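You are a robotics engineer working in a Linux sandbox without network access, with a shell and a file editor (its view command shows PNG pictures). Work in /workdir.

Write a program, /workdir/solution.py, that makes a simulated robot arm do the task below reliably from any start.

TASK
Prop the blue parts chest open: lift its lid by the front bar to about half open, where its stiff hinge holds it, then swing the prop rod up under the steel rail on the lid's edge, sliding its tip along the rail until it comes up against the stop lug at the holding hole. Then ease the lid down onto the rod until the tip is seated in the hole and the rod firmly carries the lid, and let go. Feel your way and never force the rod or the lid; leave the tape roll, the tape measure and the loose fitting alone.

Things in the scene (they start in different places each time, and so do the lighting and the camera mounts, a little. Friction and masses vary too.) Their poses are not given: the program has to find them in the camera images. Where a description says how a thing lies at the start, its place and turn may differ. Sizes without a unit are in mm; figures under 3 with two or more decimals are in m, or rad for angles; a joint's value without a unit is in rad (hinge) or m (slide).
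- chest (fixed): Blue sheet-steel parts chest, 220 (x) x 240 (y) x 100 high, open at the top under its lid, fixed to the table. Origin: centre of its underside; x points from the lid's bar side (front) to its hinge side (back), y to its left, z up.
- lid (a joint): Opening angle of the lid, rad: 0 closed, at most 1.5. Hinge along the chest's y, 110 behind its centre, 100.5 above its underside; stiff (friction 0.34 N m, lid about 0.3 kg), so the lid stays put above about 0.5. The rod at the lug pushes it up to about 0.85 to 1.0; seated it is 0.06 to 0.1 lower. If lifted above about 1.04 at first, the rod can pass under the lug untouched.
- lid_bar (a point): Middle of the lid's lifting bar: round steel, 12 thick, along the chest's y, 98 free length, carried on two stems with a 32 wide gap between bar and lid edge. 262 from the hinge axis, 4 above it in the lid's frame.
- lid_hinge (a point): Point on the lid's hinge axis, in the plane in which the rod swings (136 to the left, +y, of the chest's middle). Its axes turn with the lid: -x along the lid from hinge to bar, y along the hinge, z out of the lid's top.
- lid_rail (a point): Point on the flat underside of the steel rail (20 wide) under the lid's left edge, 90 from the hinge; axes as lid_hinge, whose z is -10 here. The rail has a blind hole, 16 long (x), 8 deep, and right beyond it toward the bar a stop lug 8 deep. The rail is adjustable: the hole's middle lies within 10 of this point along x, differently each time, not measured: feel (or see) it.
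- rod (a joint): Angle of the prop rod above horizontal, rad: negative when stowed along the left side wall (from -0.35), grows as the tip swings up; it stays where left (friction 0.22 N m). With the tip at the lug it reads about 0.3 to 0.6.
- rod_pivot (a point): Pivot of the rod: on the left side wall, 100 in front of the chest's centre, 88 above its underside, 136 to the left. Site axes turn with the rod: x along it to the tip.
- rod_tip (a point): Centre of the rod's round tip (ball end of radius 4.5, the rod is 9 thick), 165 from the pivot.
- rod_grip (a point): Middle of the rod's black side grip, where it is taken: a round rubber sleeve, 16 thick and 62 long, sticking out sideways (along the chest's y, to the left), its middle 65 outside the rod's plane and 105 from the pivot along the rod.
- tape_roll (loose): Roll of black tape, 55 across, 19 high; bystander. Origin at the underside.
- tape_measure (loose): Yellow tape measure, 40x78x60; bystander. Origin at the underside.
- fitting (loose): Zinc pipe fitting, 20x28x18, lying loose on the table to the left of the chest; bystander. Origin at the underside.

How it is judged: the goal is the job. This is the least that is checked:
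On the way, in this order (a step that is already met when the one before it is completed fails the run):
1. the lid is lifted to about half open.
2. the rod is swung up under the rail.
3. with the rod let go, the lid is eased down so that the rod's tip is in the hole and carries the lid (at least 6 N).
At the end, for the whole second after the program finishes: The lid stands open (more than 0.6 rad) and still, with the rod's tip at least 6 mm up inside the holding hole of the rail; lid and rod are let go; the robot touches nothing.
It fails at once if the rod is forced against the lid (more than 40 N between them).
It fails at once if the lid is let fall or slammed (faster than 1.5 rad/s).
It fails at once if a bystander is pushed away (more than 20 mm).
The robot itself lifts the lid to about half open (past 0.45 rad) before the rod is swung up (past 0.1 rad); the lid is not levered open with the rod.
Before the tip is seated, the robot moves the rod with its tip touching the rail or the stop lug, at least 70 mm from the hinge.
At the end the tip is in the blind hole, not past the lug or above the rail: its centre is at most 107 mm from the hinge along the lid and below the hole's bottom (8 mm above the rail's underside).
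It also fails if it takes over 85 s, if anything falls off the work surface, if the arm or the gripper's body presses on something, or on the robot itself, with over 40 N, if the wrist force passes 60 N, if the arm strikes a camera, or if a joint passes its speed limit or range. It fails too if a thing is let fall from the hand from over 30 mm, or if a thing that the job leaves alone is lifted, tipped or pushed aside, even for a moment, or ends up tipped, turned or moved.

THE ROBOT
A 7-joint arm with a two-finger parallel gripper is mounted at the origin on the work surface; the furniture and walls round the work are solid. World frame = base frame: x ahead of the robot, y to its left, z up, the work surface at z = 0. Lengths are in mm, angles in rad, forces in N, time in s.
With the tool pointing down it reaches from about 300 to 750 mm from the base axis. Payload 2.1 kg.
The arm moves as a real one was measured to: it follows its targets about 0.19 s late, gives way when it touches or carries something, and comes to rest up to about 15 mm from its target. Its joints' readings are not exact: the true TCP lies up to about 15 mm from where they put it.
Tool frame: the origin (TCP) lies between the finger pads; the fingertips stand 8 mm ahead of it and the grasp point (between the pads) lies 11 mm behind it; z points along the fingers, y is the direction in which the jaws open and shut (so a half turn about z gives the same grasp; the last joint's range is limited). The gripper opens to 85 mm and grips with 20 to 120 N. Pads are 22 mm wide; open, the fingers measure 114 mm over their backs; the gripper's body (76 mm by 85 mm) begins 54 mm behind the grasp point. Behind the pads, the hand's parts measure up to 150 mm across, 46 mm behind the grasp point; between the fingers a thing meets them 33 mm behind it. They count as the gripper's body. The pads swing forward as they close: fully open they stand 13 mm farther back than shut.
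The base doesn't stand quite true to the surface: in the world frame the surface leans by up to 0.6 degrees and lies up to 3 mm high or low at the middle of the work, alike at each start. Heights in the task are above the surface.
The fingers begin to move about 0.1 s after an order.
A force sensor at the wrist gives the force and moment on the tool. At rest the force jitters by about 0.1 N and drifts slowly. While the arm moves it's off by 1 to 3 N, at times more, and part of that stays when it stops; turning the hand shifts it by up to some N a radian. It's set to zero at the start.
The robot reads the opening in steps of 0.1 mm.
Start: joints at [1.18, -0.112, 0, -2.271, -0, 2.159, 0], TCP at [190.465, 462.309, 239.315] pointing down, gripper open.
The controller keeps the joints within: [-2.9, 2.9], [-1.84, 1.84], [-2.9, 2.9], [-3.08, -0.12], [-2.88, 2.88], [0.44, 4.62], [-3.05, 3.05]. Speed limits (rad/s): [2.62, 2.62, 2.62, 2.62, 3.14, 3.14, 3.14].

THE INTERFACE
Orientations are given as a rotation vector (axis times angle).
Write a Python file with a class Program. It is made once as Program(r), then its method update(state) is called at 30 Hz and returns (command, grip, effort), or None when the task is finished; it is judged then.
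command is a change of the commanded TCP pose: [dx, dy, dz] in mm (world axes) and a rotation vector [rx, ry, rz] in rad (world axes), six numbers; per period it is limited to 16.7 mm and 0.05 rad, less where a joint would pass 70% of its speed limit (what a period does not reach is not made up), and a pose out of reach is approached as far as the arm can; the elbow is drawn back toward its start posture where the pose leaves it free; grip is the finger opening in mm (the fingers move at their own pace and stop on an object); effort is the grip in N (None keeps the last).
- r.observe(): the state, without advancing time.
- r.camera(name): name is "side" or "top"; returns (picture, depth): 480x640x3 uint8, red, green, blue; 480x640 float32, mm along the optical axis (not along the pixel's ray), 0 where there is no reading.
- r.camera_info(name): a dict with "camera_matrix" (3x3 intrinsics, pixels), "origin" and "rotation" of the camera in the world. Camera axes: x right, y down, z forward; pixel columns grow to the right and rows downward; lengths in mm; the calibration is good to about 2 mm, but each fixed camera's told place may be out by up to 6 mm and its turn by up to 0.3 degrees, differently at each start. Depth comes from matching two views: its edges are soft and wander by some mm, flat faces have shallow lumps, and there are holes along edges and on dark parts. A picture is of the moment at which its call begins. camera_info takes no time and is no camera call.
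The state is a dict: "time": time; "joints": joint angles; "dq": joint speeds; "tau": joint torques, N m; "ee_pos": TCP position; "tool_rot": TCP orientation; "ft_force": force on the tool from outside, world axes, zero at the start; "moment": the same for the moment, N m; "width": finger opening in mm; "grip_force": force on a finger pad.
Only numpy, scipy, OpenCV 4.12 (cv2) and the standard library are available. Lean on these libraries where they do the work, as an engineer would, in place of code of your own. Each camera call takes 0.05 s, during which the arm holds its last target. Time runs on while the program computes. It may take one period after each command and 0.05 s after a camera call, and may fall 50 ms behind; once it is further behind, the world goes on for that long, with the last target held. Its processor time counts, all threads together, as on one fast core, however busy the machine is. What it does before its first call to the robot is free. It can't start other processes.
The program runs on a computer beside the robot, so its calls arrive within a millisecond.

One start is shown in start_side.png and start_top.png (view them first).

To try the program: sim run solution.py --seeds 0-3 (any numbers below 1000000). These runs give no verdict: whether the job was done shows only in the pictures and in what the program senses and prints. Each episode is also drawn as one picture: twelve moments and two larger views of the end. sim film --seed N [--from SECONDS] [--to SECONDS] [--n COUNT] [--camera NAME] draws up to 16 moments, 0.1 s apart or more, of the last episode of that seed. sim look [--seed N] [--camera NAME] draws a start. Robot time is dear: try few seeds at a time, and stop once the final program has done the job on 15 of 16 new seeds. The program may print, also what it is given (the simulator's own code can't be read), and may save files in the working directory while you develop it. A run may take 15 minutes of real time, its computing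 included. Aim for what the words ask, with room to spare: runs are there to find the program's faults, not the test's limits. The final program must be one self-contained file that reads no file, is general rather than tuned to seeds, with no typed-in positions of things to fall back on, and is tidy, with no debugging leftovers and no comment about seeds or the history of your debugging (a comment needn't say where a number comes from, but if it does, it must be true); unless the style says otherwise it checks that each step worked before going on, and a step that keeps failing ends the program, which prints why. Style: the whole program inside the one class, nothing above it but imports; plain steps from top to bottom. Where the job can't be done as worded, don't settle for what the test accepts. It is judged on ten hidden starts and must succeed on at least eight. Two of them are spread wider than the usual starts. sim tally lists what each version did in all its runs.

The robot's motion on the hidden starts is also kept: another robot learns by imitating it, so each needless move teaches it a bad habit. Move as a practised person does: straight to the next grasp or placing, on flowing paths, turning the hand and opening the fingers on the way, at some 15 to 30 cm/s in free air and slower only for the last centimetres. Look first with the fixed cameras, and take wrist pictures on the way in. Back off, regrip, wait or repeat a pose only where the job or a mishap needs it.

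View /workdir/start_side.png

View /workdir/start_top.png

```bash
cd /workdir; ls -la; sim --help; sim run --help; sim film --help; sim look --help; nproc; python3 -V
```

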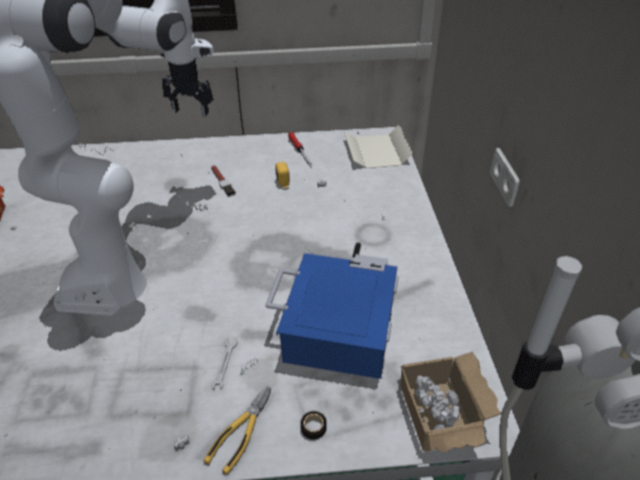

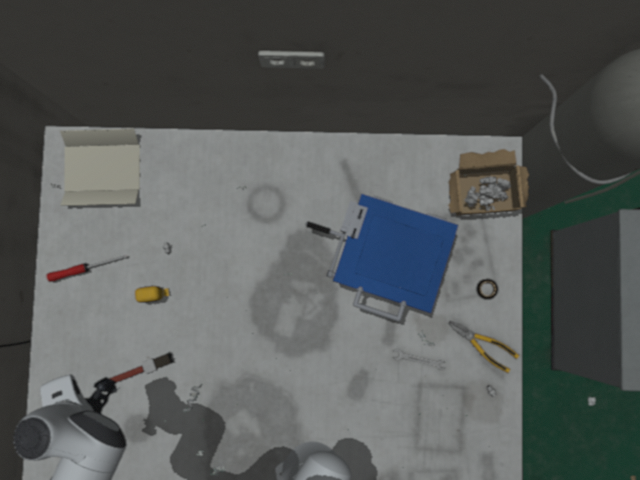

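```text
total 740
drwxr-xr-x  3 agent agent   4096 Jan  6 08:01 .
drwxr-xr-x 23 root  root    4096 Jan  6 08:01 ..
drwxr-xr-x  2 agent agent   4096 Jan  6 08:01 pics
-rw-r--r--  1 agent agent 397627 Jan  1  1970 start_side.png
-rw-r--r--  1 agent agent 340649 Jan  1  1970 start_top.png
usage: sim [-h] {run,look,film,tally} ...

positional arguments:
  {run,look,film,tally}

options:
  -h, --help            show this help message and exit
usage: sim run [-h] [--seeds SEEDS] [--film] program

positional arguments:
  program

options:
  -h, --help     show this help message and exit
  --seeds SEEDS
  --film
usage: sim film [-h] [--seed SEED] [--from START] [--to STOP] [--n N]
                [--camera CAMERA]

options:
  -h, --help       show this help message and exit
  --seed SEED
  --from START
  --to STOP
  --n N
  --camera CAMERA
usage: sim look [-h] [--seed SEED] [--camera CAMERA]

options:
  -h, --help       show this help message and exit
  --seed SEED
  --camera CAMERA
4
Python 3.13.15
```

```bash
cd /workdir; mkdir -p data; cat > probe.py <<'E'
import numpy as np, pickle, time, os
class Program:
    def __init__(s, r):
        s.r=r
        d={}
        for n in ('top','side'):
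            d[n]=r.camera(n); d[n+'_info']=r.camera_info(n)
        d['state']=r.observe()
        k=len(os.listdir('/workdir/data'))
        fn='/workdir/data/p%d_%d.pkl'%(k,time.time_ns())
        pickle.dump(d,open(fn,'wb'))
        print(fn, d['state'], d['top_info'], d['side_info'])
    def update(s, st):
        return None
E
sim run probe.py --seeds 0-5; ls pics data; python3 -c "import matplotlib; print('mpl')"; pip list 2>/dev/null
```

```text
seed 0: ran (1.4 s)
  peaks (forces smoothed over 0.04 s; joint_speed as a share of its limit): {'wrist_N': 0.05, 'joint_speed': 0.0}
  printed:
    /workdir/data/p1_1799222547413277228.pkl {'time': 0.1, 'joints': array([ 1.18000450e+00, -1.07297246e-01, -1.10843957e-07, -2.27051200e+00,
            2.79299314e-06,  2.15905842e+00, -1.34796220e-06]), 'dq': array([ 1.62053557e-03,  1.02971609e-03,  8.51648238e-04,  1.31748605e-03,
            1.99450627e-03, -1.52601722e-03,  8.21771760e-06]), 'tau': array([ -0.14926319, -27.19488586,  -0.27070477,  23.21723881,
             0.66010706,   2.47598031,   0.05611042]), 'ee_pos': array([190.33831462, 462.00885711, 237.28210231]), 'tool_rot': array([ 2.60854971,  1.74657709, -0.00542304]), 'ft_force': array([ 0.00829306, -0.10991708,  0.07602151]), 'moment': array([-0.00097045, -0.00466849, -0.00531538]), 'grip_force': 0.0, 'width': 85.34400000000001} {'camera_matrix': array([[640.95519686,   0.        , 318.17349452],
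           [  0.        , 640.95519686, 245.54496511],
           [  0.        ,   0.        ,   1.        ]]), 'origin': array([ 463.23103489,    9.01839233, 1666.02906846]), 'rotation': array([-2.19700452,  2.190807  , -0.06821642])} {'camera_matrix': array([[536.477127  ,   0.        , 322.5212642 ],
           [  0.        , 536.477127  , 243.76672981],
           [  0.        ,   0.        ,   1.        ]]), 'origin': array([ 450.49902619, -976.60822275,  981.60232257]), 'rotation': array([-2.31583163,  0.14131889, -0.02799176])}
seed 1: ran (1.4 s)
  peaks (forces smoothed over 0.04 s; joint_speed as a share of its limit): {'wrist_N': 0.05, 'joint_speed': 0.0}
  printed:
    /workdir/data/p2_1799222547498613155.pkl {'time': 0.1, 'joints': array([ 1.17999668e+00, -1.07297242e-01, -1.30328579e-06, -2.27050206e+00,
           -4.91359585e-06,  2.15905861e+00,  1.80018330e-06]), 'dq': array([ 3.46680789e-03,  3.27038254e-03,  1.28690502e-03,  7.96460043e-04,
           -5.00010158e-05,  4.99814193e-05, -2.91296524e-05]), 'tau': array([ -0.1360262 , -27.20572266,  -0.2665073 ,  23.22640633,
             0.67636232,   2.47693744,   0.06577928]), 'ee_pos': array([190.34533667, 462.01051919, 237.28660378]), 'tool_rot': array([ 2.60855696,  1.74656709, -0.00540437]), 'ft_force': array([ 0.14896875, -0.02270596,  0.06499943]), 'moment': array([-0.00030217,  0.00017483, -0.0050109 ]), 'grip_force': 0.0, 'width': 85.34400000000001} {'camera_matrix': array([[640.95519686,   0.        , 318.17349452],
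           [  0.        , 640.95519686, 245.54496511],
           [  0.        ,   0.        ,   1.        ]]), 'origin': array([ 462.97677975,   -1.68509883, 1661.57782684]), 'rotation': array([-2.18482821,  2.22704541, -0.04961765])} {'camera_matrix': array([[536.477127  ,   0.        , 322.5212642 ],
           [  0.        , 536.477127  , 243.76672981],
           [  0.        ,   0.        ,   1.        ]]), 'origin': array([ 468.23919998, -971.54983451, 1004.66986335]), 'rotation': array([-2.34792042,  0.11065957, -0.02566569])}
seed 2: ran (1.4 s)
  peaks (forces smoothed over 0.04 s; joint_speed as a share of its limit): {'wrist_N': 0.05, 'joint_speed': 0.0}
  printed:
    /workdir/data/p3_1799222547520237604.pkl {'time': 0.1, 'joints': array([ 1.17999430e+00, -1.07302050e-01,  4.97442639e-07, -2.27050880e+00,
            6.78179048e-06,  2.15906531e+00, -2.00179564e-06]), 'dq': array([-0.00056589,  0.00116842,  0.00066937, -0.00122032, -0.00116741,
            0.00257093, -0.00242366]), 'tau': array([ -0.12519627, -27.20524433,  -0.28413452,  23.2224202 ,
             0.67321037,   2.48529482,   0.05491856]), 'ee_pos': array([190.34349819, 462.01069542, 237.2865419 ]), 'tool_rot': array([ 2.60856862,  1.74656867, -0.00540651]), 'ft_force': array([ 0.05341423, -0.05917101, -0.13111319]), 'moment': array([ 0.00214722, -0.00197445, -0.00710461]), 'grip_force': 0.0, 'width': 85.34400000000001} {'camera_matrix': array([[640.95519686,   0.        , 318.17349452],
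           [  0.        , 640.95519686, 245.54496511],
           [  0.        ,   0.        ,   1.        ]]), 'origin': array([ 449.44609   ,   -9.12616108, 1690.56140399]), 'rotation': array([-2.15990398,  2.2245382 , -0.06111167])} {'camera_matrix': array([[536.477127  ,   0.        , 322.5212642 ],
           [  0.        , 536.477127  , 243.76672981],
           [  0.        ,   0.        ,   1.        ]]), 'origin': array([ 473.28467864, -976.61669761,  999.73699951]), 'rotation': array([-2.30697448,  0.12595772, -0.03055103])}
seed 3: ran (1.4 s)
  peaks (forces smoothed over 0.04 s; joint_speed as a share of its limit): {'wrist_N': 0.05, 'joint_speed': 0.0}
  printed:
    /workdir/data/p0_1799222547208560893.pkl {'time': 0.1, 'joints': array([ 1.17999881e+00, -1.07294597e-01, -3.68117413e-06, -2.27050648e+00,
            1.27496698e-06,  2.15905937e+00,  1.65672595e-06]), 'dq': array([-0.00122988,  0.00114719,  0.0026122 ,  0.00095315,  0.00059119,
           -0.00211605, -0.00069158]), 'tau': array([ -0.14707327, -27.21353709,  -0.27438639,  23.21768241,
             0.66977868,   2.49461212,   0.04854078]), 'ee_pos': array([190.34368114, 462.00914934, 237.28335224]), 'tool_rot': array([ 2.60856084,  1.74656301, -0.00541731]), 'ft_force': array([-0.0859409 , -0.025882  , -0.01010822]), 'moment': array([-0.00068907, -0.00179829, -0.00184584]), 'grip_force': 0.0, 'width': 85.34400000000001} {'camera_matrix': array([[640.95519686,   0.        , 318.17349452],
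           [  0.        , 640.95519686, 245.54496511],
           [  0.        ,   0.        ,   1.        ]]), 'origin': array([ 464.66136383,   -9.56710444, 1685.37561462]), 'rotation': array([-2.18593799,  2.21342955, -0.04962213])} {'camera_matrix': array([[536.477127  ,   0.        , 322.5212642 ],
           [  0.        , 536.477127  , 243.76672981],
           [  0.        ,   0.        ,   1.        ]]), 'origin': array([ 450.21530917, -979.08272561,  996.59795787]), 'rotation': array([-2.32438182,  0.09667646, -0.06253191])}
seed 4: ran (1.4 s)
  peaks (forces smoothed over 0.04 s; joint_speed as a share of its limit): {'wrist_N': 0.05, 'joint_speed': 0.0}
  printed:
    /workdir/data/p4_1799222561629104814.pkl {'time': 0.1, 'joints': array([ 1.18000462e+00, -1.07289580e-01, -2.92660358e-06, -2.27050279e+00,
            5.70594758e-06,  2.15906040e+00,  3.78846568e-07]), 'dq': array([ 2.11442293e-03, -9.70547931e-04, -1.03147354e-05, -7.48934506e-04,
           -2.41999534e-03,  3.56727051e-04, -1.53694230e-04]), 'tau': array([ -0.13482136, -27.18305649,  -0.2765539 ,  23.21850161,
             0.66660642,   2.48490645,   0.07030585]), 'ee_pos': array([190.34044283, 462.0119401 , 237.28260024]), 'tool_rot': array([ 2.60855849,  1.74657158, -0.00542083]), 'ft_force': array([-0.04781776, -0.04422044,  0.02986509]), 'moment': array([-0.00133795, -0.00207748, -0.00637367]), 'grip_force': 0.0, 'width': 85.34400000000001} {'camera_matrix': array([[640.95519686,   0.        , 318.17349452],
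           [  0.        , 640.95519686, 245.54496511],
           [  0.        ,   0.        ,   1.        ]]), 'origin': array([ 465.14360409,   -3.48820859, 1658.16589175]), 'rotation': array([-2.15932965,  2.23101282, -0.07544942])} {'camera_matrix': array([[536.477127  ,   0.        , 322.5212642 ],
           [  0.        , 536.477127  , 243.76672981],
           [  0.        ,   0.        ,   1.        ]]), 'origin': array([ 457.26040647, -970.27771145, 1005.3032138 ]), 'rotation': array([-2.33132172,  0.10145946, -0.05593569])}
seed 5: ran (1.4 s)
  peaks (forces smoothed over 0.04 s; joint_speed as a share of its limit): {'wrist_N': 0.05, 'joint_speed': 0.0}
  printed:
    /workdir/data/p5_1799222562578096819.pkl {'time': 0.1, 'joints': array([ 1.18000096e+00, -1.07290178e-01, -4.65078208e-07, -2.27050020e+00,
           -1.21895585e-06,  2.15906401e+00, -1.60689000e-06]), 'dq': array([-2.44874184e-03, -8.40626298e-04, -1.25821648e-03, -4.93565799e-05,
            5.79485898e-04, -8.79297657e-04, -4.26874504e-03]), 'tau': array([ -0.13265792, -27.19589574,  -0.28453487,  23.23553638,
             0.67314471,   2.48249388,   0.06423812]), 'ee_pos': array([190.3429755 , 462.01319478, 237.28438176]), 'tool_rot': array([ 2.60855346,  1.74657695, -0.00540673]), 'ft_force': array([ 0.05357896,  0.02083392, -0.05512731]), 'moment': array([-0.00709047, -0.00972551, -0.00554705]), 'grip_force': 0.0, 'width': 85.34400000000001} {'camera_matrix': array([[640.95519686,   0.        , 318.17349452],
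           [  0.        , 640.95519686, 245.54496511],
           [  0.        ,   0.        ,   1.        ]]), 'origin': array([ 439.76808872,   -3.21680336, 1688.34729315]), 'rotation': array([-2.1693601 ,  2.21250531, -0.07718766])} {'camera_matrix': array([[536.477127  ,   0.        , 322.5212642 ],
           [  0.        , 536.477127  , 243.76672981],
           [  0.        ,   0.        ,   1.        ]]), 'origin': array([ 479.09852551, -981.78465481,  990.50514562]), 'rotation': array([-2.30893494,  0.09909463, -0.01429616])}
6 run
data:
p0_1799222547208560893.pkl
p1_1799222547413277228.pkl
p2_1799222547498613155.pkl
p3_1799222547520237604.pkl
p4_1799222561629104814.pkl
p5_1799222562578096819.pkl

pics:
Traceback (most recent call last):
  File "<string>", line 1, in <module>
    import matplotlib; print('mpl')
    ^^^^^^^^^^^^^^^^^
ModuleNotFoundError: No module named 'matplotlib'
```

```bash
cd /workdir; cat > v1.py <<'E'
import pickle,glob,cv2,numpy as np
from scipy.spatial.transform import Rotation as R
def cloud(d,n):
    im,z=d[n]; i=d[n+'_info']; K=i['camera_matrix']
    v,u=np.mgrid[:480,:640]
    p=np.stack([(u-K[0,2])/K[0,0]*z,(v-K[1,2])/K[1,1]*z,z],-1)
    return p@R.from_rotvec(i['rotation']).as_matrix().T+i['origin']
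if __name__=='__main__':
  for n in('top','side'):
    rows=[]
    for f in sorted(glob.glob('data/p*'))[:6]:
        d=pickle.load(open(f,'rb')); im,z=d[n]; P=cloud(d,n)
        h=cv2.cvtColor(im,cv2.COLOR_RGB2HSV); m=(h[...,0]>100)&(h[...,0]<125)&(h[...,1]>130)&(h[...,2]>50)
        v,u=np.nonzero(m); cu,cv_=int(np.median(u)),int(np.median(v))
        print(f,n,np.median(P[m&(z>0)],0))
        s=np.s_[cv_-85:cv_+85,cu-105:cu+95]
        a=cv2.resize(im[s][...,::-1],None,fx=3,fy=3,interpolation=cv2.INTER_CUBIC)
        hh=cv2.applyColorMap(np.clip((P[...,2]+10)*2,0,255).astype('u1'),cv2.COLORMAP_JET); hh[z==0]=0
        rows.append(np.vstack([a,cv2.resize(hh[s],None,fx=3,fy=3,interpolation=0)]))
    cv2.imwrite(f'v_{n}.png',np.hstack(rows[:3])); cv2.imwrite(f'v_{n}2.png',np.hstack(rows[3:]))
E
python3 v1.py; sim look --seed 0 --camera foo
```

View /workdir/v_top.png

View /workdir/v_side.png

```text
data/p0_1799222547208560893.pkl top [ 564.44056267 -197.03880488  110.00886042]
data/p1_1799222547413277228.pkl top [574.04804259  -6.74199015 105.71067059]
data/p2_1799222547498613155.pkl top [598.63370439 -37.49721929 106.48719129]
data/p3_1799222547520237604.pkl top [574.8502735  -47.8324205  116.09089801]
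data/p4_1799222561629104814.pkl top [ 571.14219594 -137.73311672  109.04161373]
data/p5_1799222562578096819.pkl top [587.47177858 -86.40102022 101.27147792]
data/p0_1799222547208560893.pkl side [ 570.55034976 -244.28535265  101.60473195]
data/p1_1799222547413277228.pkl side [561.27433566 -65.26972323 102.24216208]
data/p2_1799222547498613155.pkl side [ 605.40607723 -103.95604353  107.41621312]
data/p3_1799222547520237604.pkl side [ 568.68049536 -104.65824443  109.04166239]
data/p4_1799222561629104814.pkl side [ 575.37670946 -164.16002126  108.83958358]
data/p5_1799222562578096819.pkl side [ 586.26322981 -143.5657458   107.68610459]
refused: cameras: side, top
```

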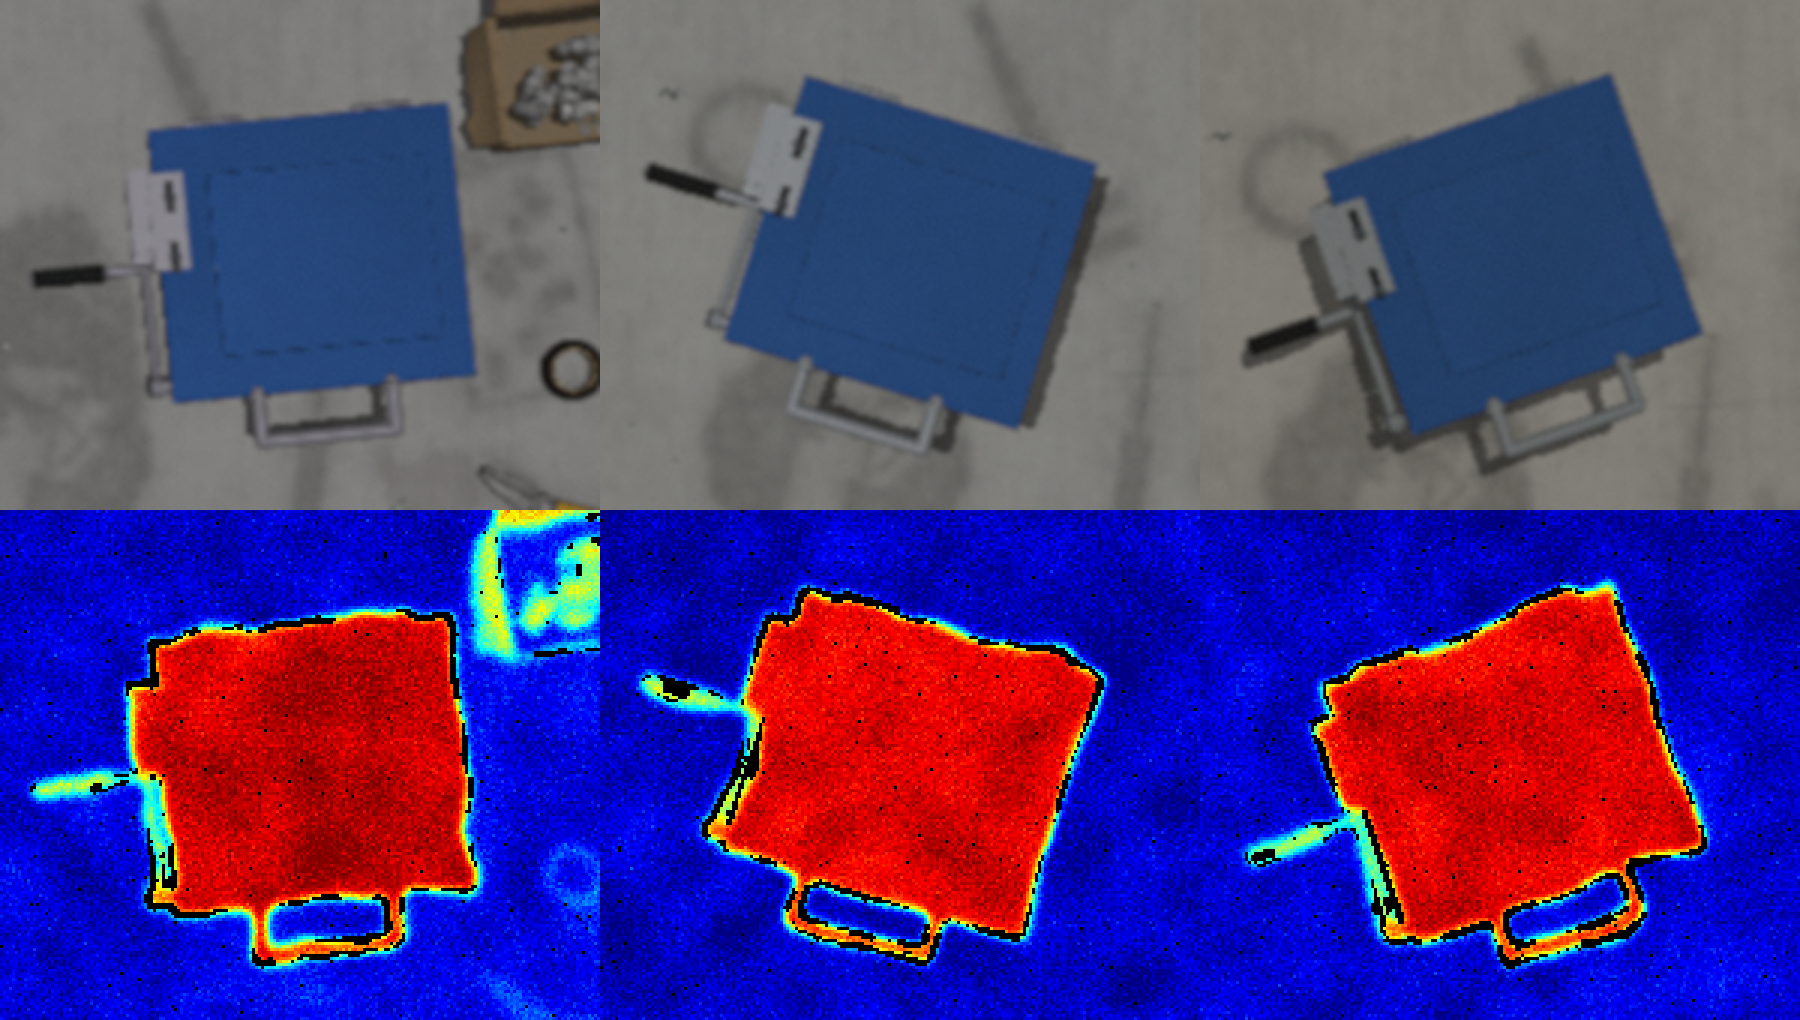

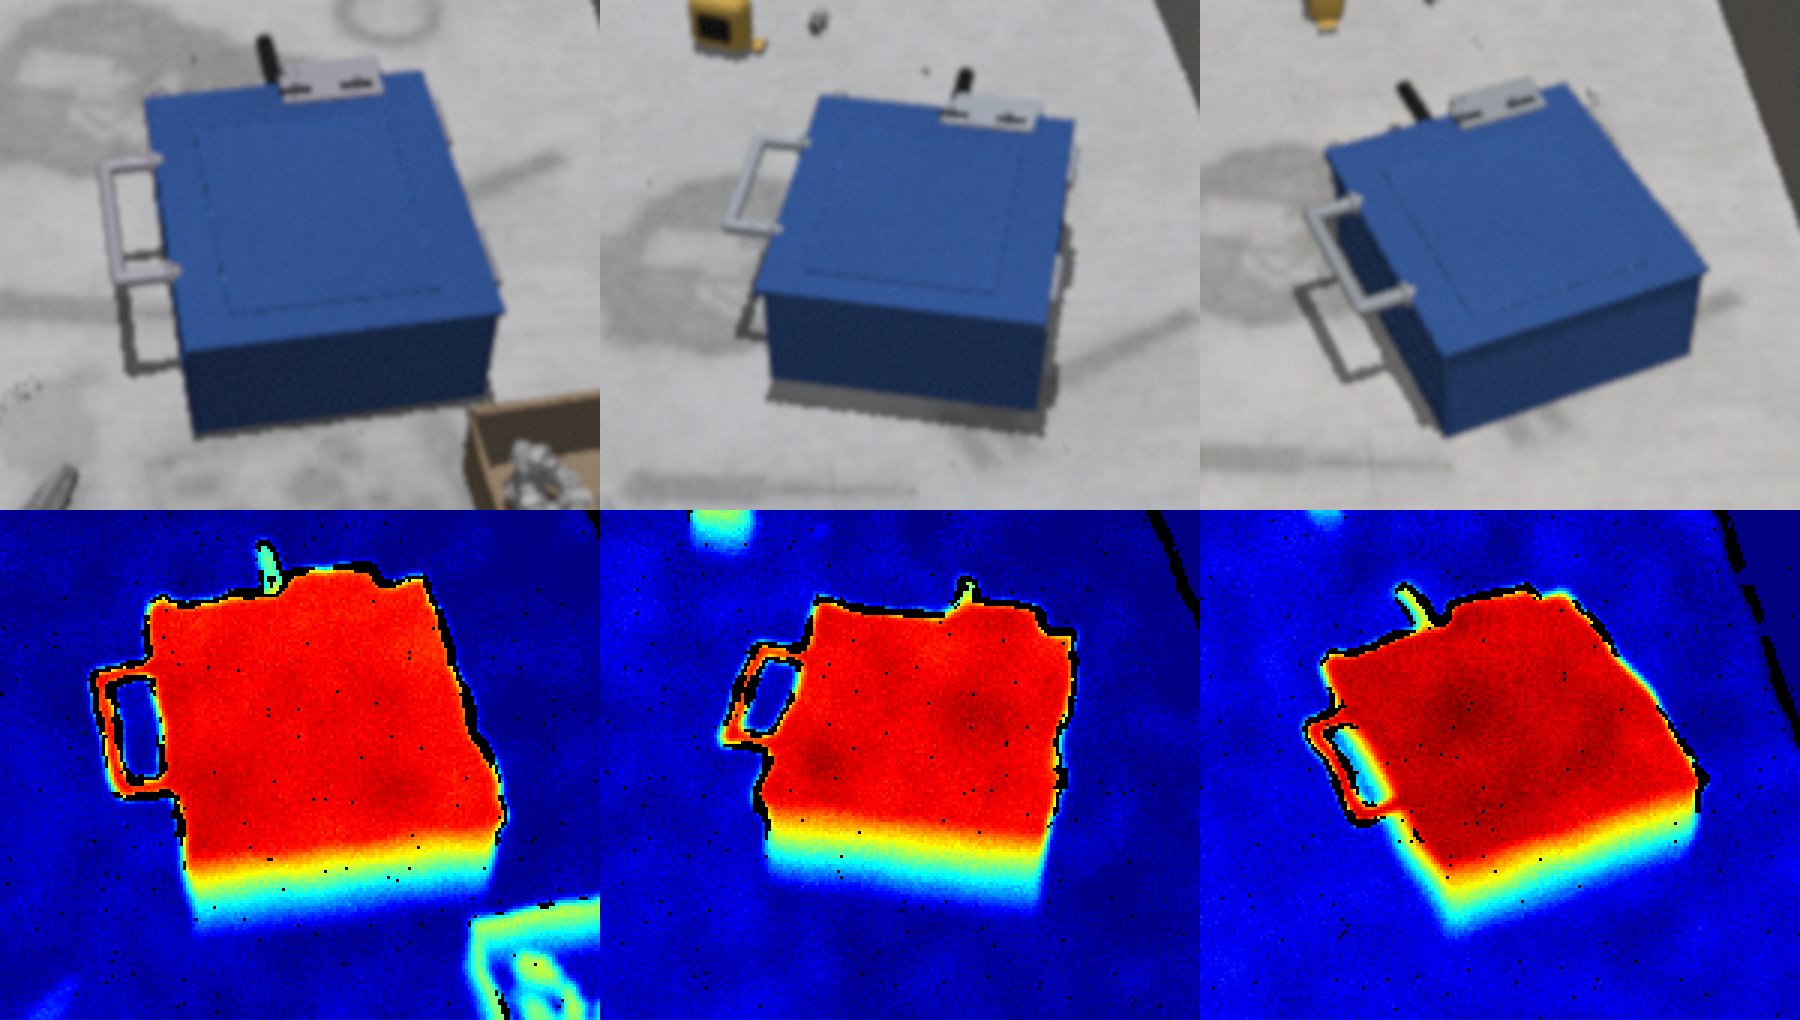

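```bash
cd /workdir; cat > kin.py <<'E'
import numpy as np
from scipy.spatial.transform import Rotation as R
A=[0,0,0,82.5,-82.5,0,88];D=[333,0,316,0,384,0,0];AL=np.array([0,-1,1,1,-1,1,1])*np.pi/2
def fk(q,all=False):
    T=np.eye(4);out=[]
    for a,d,al,t in zip(A,D,AL,q):
        ca,sa,c,s=np.cos(al),np.sin(al),np.cos(t),np.sin(t)
        T=T@np.array([[c,-s,0,a],[s*ca,c*ca,-sa,-d*sa],[s*sa,c*sa,ca,d*ca],[0,0,0,1]]);out.append(T)
    return out if all else T
if __name__=='__main__':
    T=fk([1.18,-0.112,0,-2.271,0,2.159,0]);print(T, T[:3,:3].T@(np.array([190.465,462.309,239.315])-T[:3,3]))
E
python3 kin.py; cat > v2.py <<'E'
from v1 import *
a=[];b=[]
for f in sorted(glob.glob('data/p*'))[:6]:
    d=pickle.load(open(f,'rb'))
    for n,L in(('side',a),('top',b)):
        i=d[n+'_info'];K=i['camera_matrix'];Rc=R.from_rotvec(i['rotation']).as_matrix()
        p=K@Rc.T@(d['state']['ee_pos']-i['origin']);u,v=p[:2]/p[2]
        M=np.array([[4,0,200-4*u],[0,4,(400 if n=='side' else 150)-4*v]])
        im=cv2.warpAffine(d[n][0][...,::-1],M,(400,480),flags=cv2.INTER_CUBIC)
        im=(255*(im/255)**.6).astype('u1')
        cv2.circle(im,(200,400 if n=='side' else 150),3,(0,0,255),-1);L.append(im)
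    im,z=d['top'];P=cloud(d,'top');h=cv2.cvtColor(im,cv2.COLOR_RGB2HSV); m=(h[...,0]>100)&(h[...,0]<125)&(h[...,1]>100)&(h[...,2]>40)
    i=d['top_info'];K=i['camera_matrix'];Rc=R.from_rotvec(i['rotation']).as_matrix()
    n,l,st,_=cv2.connectedComponentsWithStats(m.astype('u1'));m=l==1+st[1:,4].argmax()
    v,u=np.nonzero(m);ray=np.c_[u,v,u*0+1]@np.linalg.inv(K).T@Rc.T;p=i['origin']+ray*((104-i['origin'][2])/ray[:,2:])
    print(cv2.minAreaRect(p[:,:2].astype('f4')))
    for n in('top','side'):
        P=cloud(d,n);z=d[n][1];k=(z>0)&(abs(P[...,2])<25)&(P[...,0]>150)&(P[...,0]<800)&(abs(P[...,1])<450);p=P[k]
        X=np.c_[p[:,:2]-[550,-50],np.ones(len(p))];w=np.ones(len(p),bool)
        for _ in range(4):
            c=np.linalg.lstsq(X[w],p[w,2],rcond=None)[0];e=X@c-p[:,2];w=abs(e)<2.5*e[w].std()
        print('  ',n,np.degrees(c[:2]).round(2),c[2].round(1),e[w].std().round(1))
cv2.imwrite('v.png',np.vstack([np.hstack(a[:5]),np.hstack(b[:5])]))
E
python3 v2.py
```

View /workdir/v.png

```text
[[ 3.80924824e-01  9.24606012e-01  7.82596865e-17  1.90426640e+02]
 [ 9.24606012e-01 -3.80924824e-01 -9.51569205e-17  4.62216179e+02]
 [-1.05251089e-16  1.21697384e-16 -1.00000000e+00  5.11806645e+02]
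 [ 0.00000000e+00  0.00000000e+00  0.00000000e+00  1.00000000e+00]] [1.00435243e-01 1.09525065e-04 2.72491645e+02]
((568.0656127929688, -193.01678466796875), (226.2135009765625, 249.14056396484375), 4.507600784301758)
   top [-0.44 -0.33] 0.3 4.5
   side [-0.31 -0.47] -6.2 2.8
((578.1387939453125, -2.6307830810546875), (249.27444458007812, 225.8639373779297), 72.99882507324219)
   top [-0.4  -0.16] -2.3 4.6
   side [-0.72 -0.02] -4.0 2.7
((599.7232666015625, -32.99497985839844), (225.28753662109375, 248.13299560546875), 18.14118194580078)
   top [-0.47  0.03] -0.6 4.6
   side [-0.44 -0.21] 0.6 2.7
((580.1072387695312, -43.57337951660156), (248.3350830078125, 225.059814453125), 76.20191192626953)
   top [-0.3  -0.06] 7.3 4.7
   side [-0.18  0.07] 1.7 2.7
((576.0099487304688, -133.19932556152344), (248.58438110351562, 224.62478637695312), 75.56158447265625)
   top [-0.57 -0.14] 3.1 4.5
   side [-0.61  0.01] 1.6 2.9
((592.6561889648438, -80.30123901367188), (248.8351287841797, 224.2779083251953), 83.43154907226562)
   top [-0.42 -0.15] -6.3 4.7
   side [-0.3  -0.06] 1.2 2.6
```

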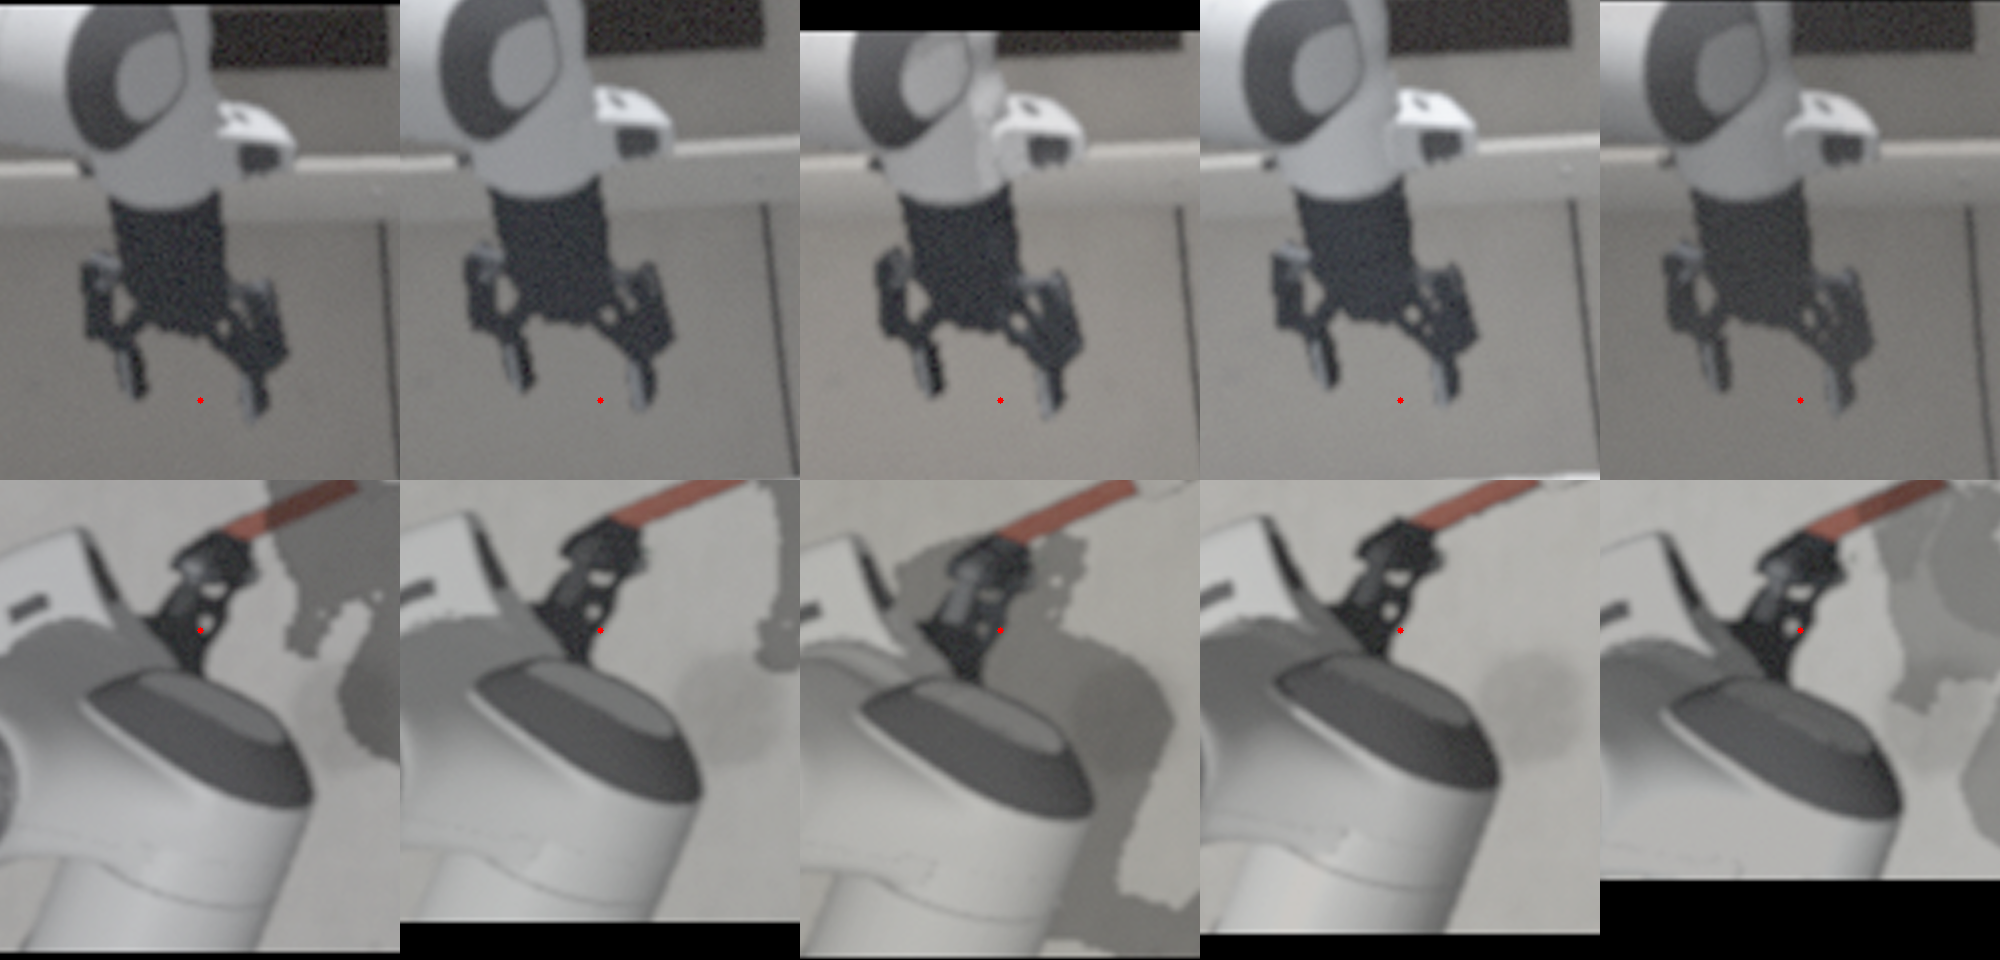

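```bash
cd /workdir; mkdir -p d2; cat > probe2.py <<'E'
import numpy as np, pickle, time, os, cv2
from scipy.spatial.transform import Rotation as R
class Program:
    def __init__(s, r):
        s.r=r; s.log=[]; s.pics=[]; s.g=s.run(); s.grip=85
    def snap(s):
        d={}
        for n in ('side','top'):
            d[n+'_state']=s.r.observe(); d[n]=s.r.camera(n); d[n+'_info']=s.r.camera_info(n)
        s.pics.append(d); return d
    def update(s, st):
        s.st=st
        try: p,q=next(s.g)
        except StopIteration:
            fn='/workdir/d2/%d.pkl'%time.time_ns(); print(fn)
            pickle.dump((s.log,s.pics,s.C),open(fn,'wb')); return None
        c=np.r_[p-s.p,(q*s.q.inv()).as_rotvec()]; s.p,s.q=p,q
        s.log.append(dict(st,cp=p,cq=q.as_rotvec()))
        return c,s.grip,20
    def move(s,p,q,T):
        p0,q0=s.p,s.q; n=int(T*30); w=(q*q0.inv()).as_rotvec()
        for i in range(1,n+1):
            t=i/n; t=t**3*(10-15*t+6*t*t)
            yield p0+(p-p0)*t, R.from_rotvec(w*t)*q0
    def run(s):
        s.p=s.st['ee_pos'].copy(); s.q=R.from_rotvec(s.st['tool_rot'])
        d=s.snap(); im,z=d['top']
        h=cv2.cvtColor(im,cv2.COLOR_RGB2HSV); m=(h[...,0]>100)&(h[...,0]<125)&(h[...,1]>100)&(h[...,2]>40)
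        i=d['top_info'];K=i['camera_matrix'];Rc=R.from_rotvec(i['rotation']).as_matrix()
        n,l,st,_=cv2.connectedComponentsWithStats(m.astype('u1'));m=l==1+st[1:,4].argmax()
        v,u=np.nonzero(m);ray=np.c_[u,v,u*0+1]@np.linalg.inv(K).T@Rc.T;p=i['origin']+ray*((104-i['origin'][2])/ray[:,2:])
        c,_,a=cv2.minAreaRect(p[:,:2].astype('f4')); yaw=np.radians((a+45)%90-45)
        Y=R.from_euler('z',yaw); o=np.r_[c,0]+Y.apply([2,0,0]); s.C=(o,yaw)
        W=lambda *p:o+Y.apply(p)
        Q=lambda t:Y*R.from_euler('y',-t)*R.from_matrix([[0,1,0],[1,0,0],[0,0,-1]])
        s.grip=30
        yield from s.move(W(-152,0,190),Q(0),3.0)
        yield from s.move(s.p,s.q,.7)
        s.snap()
        yield from s.move(W(-152,0,150),Q(0),.8)
        yield from s.move(s.p,s.q,.7)
        s.snap()
        yield from s.move(W(-152,0,150),Q(.2),.8)
        yield from s.move(s.p,s.q,.7)
        s.snap()
        for dd in([10,0,0],[-10,0,0],[0,0,10],[0,0,-10]):
            p0=s.p
            for k in range(1,31): yield p0+np.array(dd)*k/30,s.q
            yield from s.move(s.p,s.q,.4)
        yield from s.move(W(-70,0,300),Q(.5),1.8)
        yield from s.move(s.p,s.q,.7)
        s.snap()
        yield from s.move(W(0,205,140),Q(-.2),2)
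        yield from s.move(s.p,s.q,.7)
        s.snap()
E
sim run probe2.py --seeds 0-3
cat > plot.py <<'E'
import numpy as np,cv2
def plot(t,panels,fn,W=1800,H=220):
    out=[]
    for name,Y in panels:
        Y=np.asarray(Y,float).reshape(len(t),-1);im=np.full((H,W,3),255,'u1');lo,hi=np.nanmin(Y),np.nanmax(Y);hi+=1e-6
        X=lambda x:(60+(x-t[0])/(t[-1]-t[0])*(W-70))
        f=lambda y:H-15-(y-lo)/(hi-lo)*(H-30)
        for s in range(int(t[0])+1,int(t[-1])+1):
            cv2.line(im,(int(X(s)),0),(int(X(s)),H),(225,)*3);cv2.putText(im,str(s),(int(X(s)),H-2),0,.4,(0,0,0))
        st=10**np.floor(np.log10((hi-lo)/3));st*=[k for k in(1,2,5,10) if (hi-lo)/st/k<9][0]
        for y in np.arange(np.ceil(lo/st)*st,hi,st):
            cv2.line(im,(60,int(f(y))),(W,int(f(y))),(225,)*3);cv2.putText(im,'%.3g'%round(y,6),(2,int(f(y))+4),0,.4,(0,0,0))
        for k,c in zip(range(Y.shape[1]),[(0,0,255),(0,160,0),(255,0,0),(0,0,0),(200,0,200),(0,180,200),(200,200,0)]):
            cv2.polylines(im,[np.c_[X(t),f(Y[:,k])].astype('i4')],False,c,1,cv2.LINE_AA)
        cv2.putText(im,name,(70,14),0,.5,(0,0,0));out.append(im)
    cv2.imwrite(fn,np.vstack(out))
E
cat > v3.py <<'E'
from v1 import *
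from plot import plot
fs=sorted(glob.glob('d2/*'))
log,pics,C=pickle.load(open(fs[0],'rb'))
g=lambda k:np.array([l[k] for l in log]);t=g('time')
cp=g('cp');dl=np.array([np.interp(t-.19,t,cp[:,k]) for k in range(3)]).T
plot(t,[('pos',g('ee_pos')),('err delayed',g('ee_pos')-dl),('roterr',(R.from_rotvec(g('tool_rot'))*R.from_rotvec(g('cq')).inv()).as_rotvec()),('F',g('ft_force')),('M',g('moment')),('q',g('joints'))],'plot.png')
rows=[]
for f in fs[:4]:
    log,pics,C=pickle.load(open(f,'rb'));L=[]
    for k,n in((1,'side'),(2,'side'),(3,'side'),(3,'top'),(5,'side')):
        d=pics[k]
        i=d[n+'_info'];K=i['camera_matrix'];Rc=R.from_rotvec(i['rotation']).as_matrix()
        p=K@Rc.T@(d[n+'_state']['ee_pos']-i['origin']);u,v=p[:2]/p[2]
        M=np.array([[4,0,200-4*u],[0,4,260-4*v]])
        im=cv2.warpAffine(d[n][0][...,::-1],M,(400,360),flags=cv2.INTER_CUBIC)
        im=(255*(im/255)**.6).astype('u1')
        cv2.circle(im,(200,260),3,(0,0,255),-1);L.append(im)
    rows.append(np.hstack(L))
cv2.imwrite('v.png',np.vstack(rows))
E
python3 v3.py
```

View /workdir/v.png

View /workdir/plot.png

```text
seed 0: ran (19.4 s)
  peaks (forces smoothed over 0.04 s; joint_speed as a share of its limit): {'wrist_N': 0.81, 'joint_speed': 0.4}
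  printed:
    /workdir/d2/1799222782720475384.pkl
seed 1: ran (19.4 s)
  peaks (forces smoothed over 0.04 s; joint_speed as a share of its limit): {'wrist_N': 0.92, 'joint_speed': 0.38}
  printed:
    /workdir/d2/1799222780640377440.pkl
seed 2: ran (19.4 s)
  peaks (forces smoothed over 0.04 s; joint_speed as a share of its limit): {'wrist_N': 0.79, 'joint_speed': 0.38}
  printed:
    /workdir/d2/1799222791575782712.pkl
seed 3: ran (19.4 s)
  peaks (forces smoothed over 0.04 s; joint_speed as a share of its limit): {'wrist_N': 0.93, 'joint_speed': 0.4}
  printed:
    /workdir/d2/1799222779688069811.pkl
seed 0 drawn, picture: /workdir/pics/film_10_0.png
seed 1 drawn, picture: /workdir/pics/film_10_1.png
seed 2 drawn, picture: /workdir/pics/film_10_2.png
seed 3 drawn, picture: /workdir/pics/film_10_3.png
4 run
```

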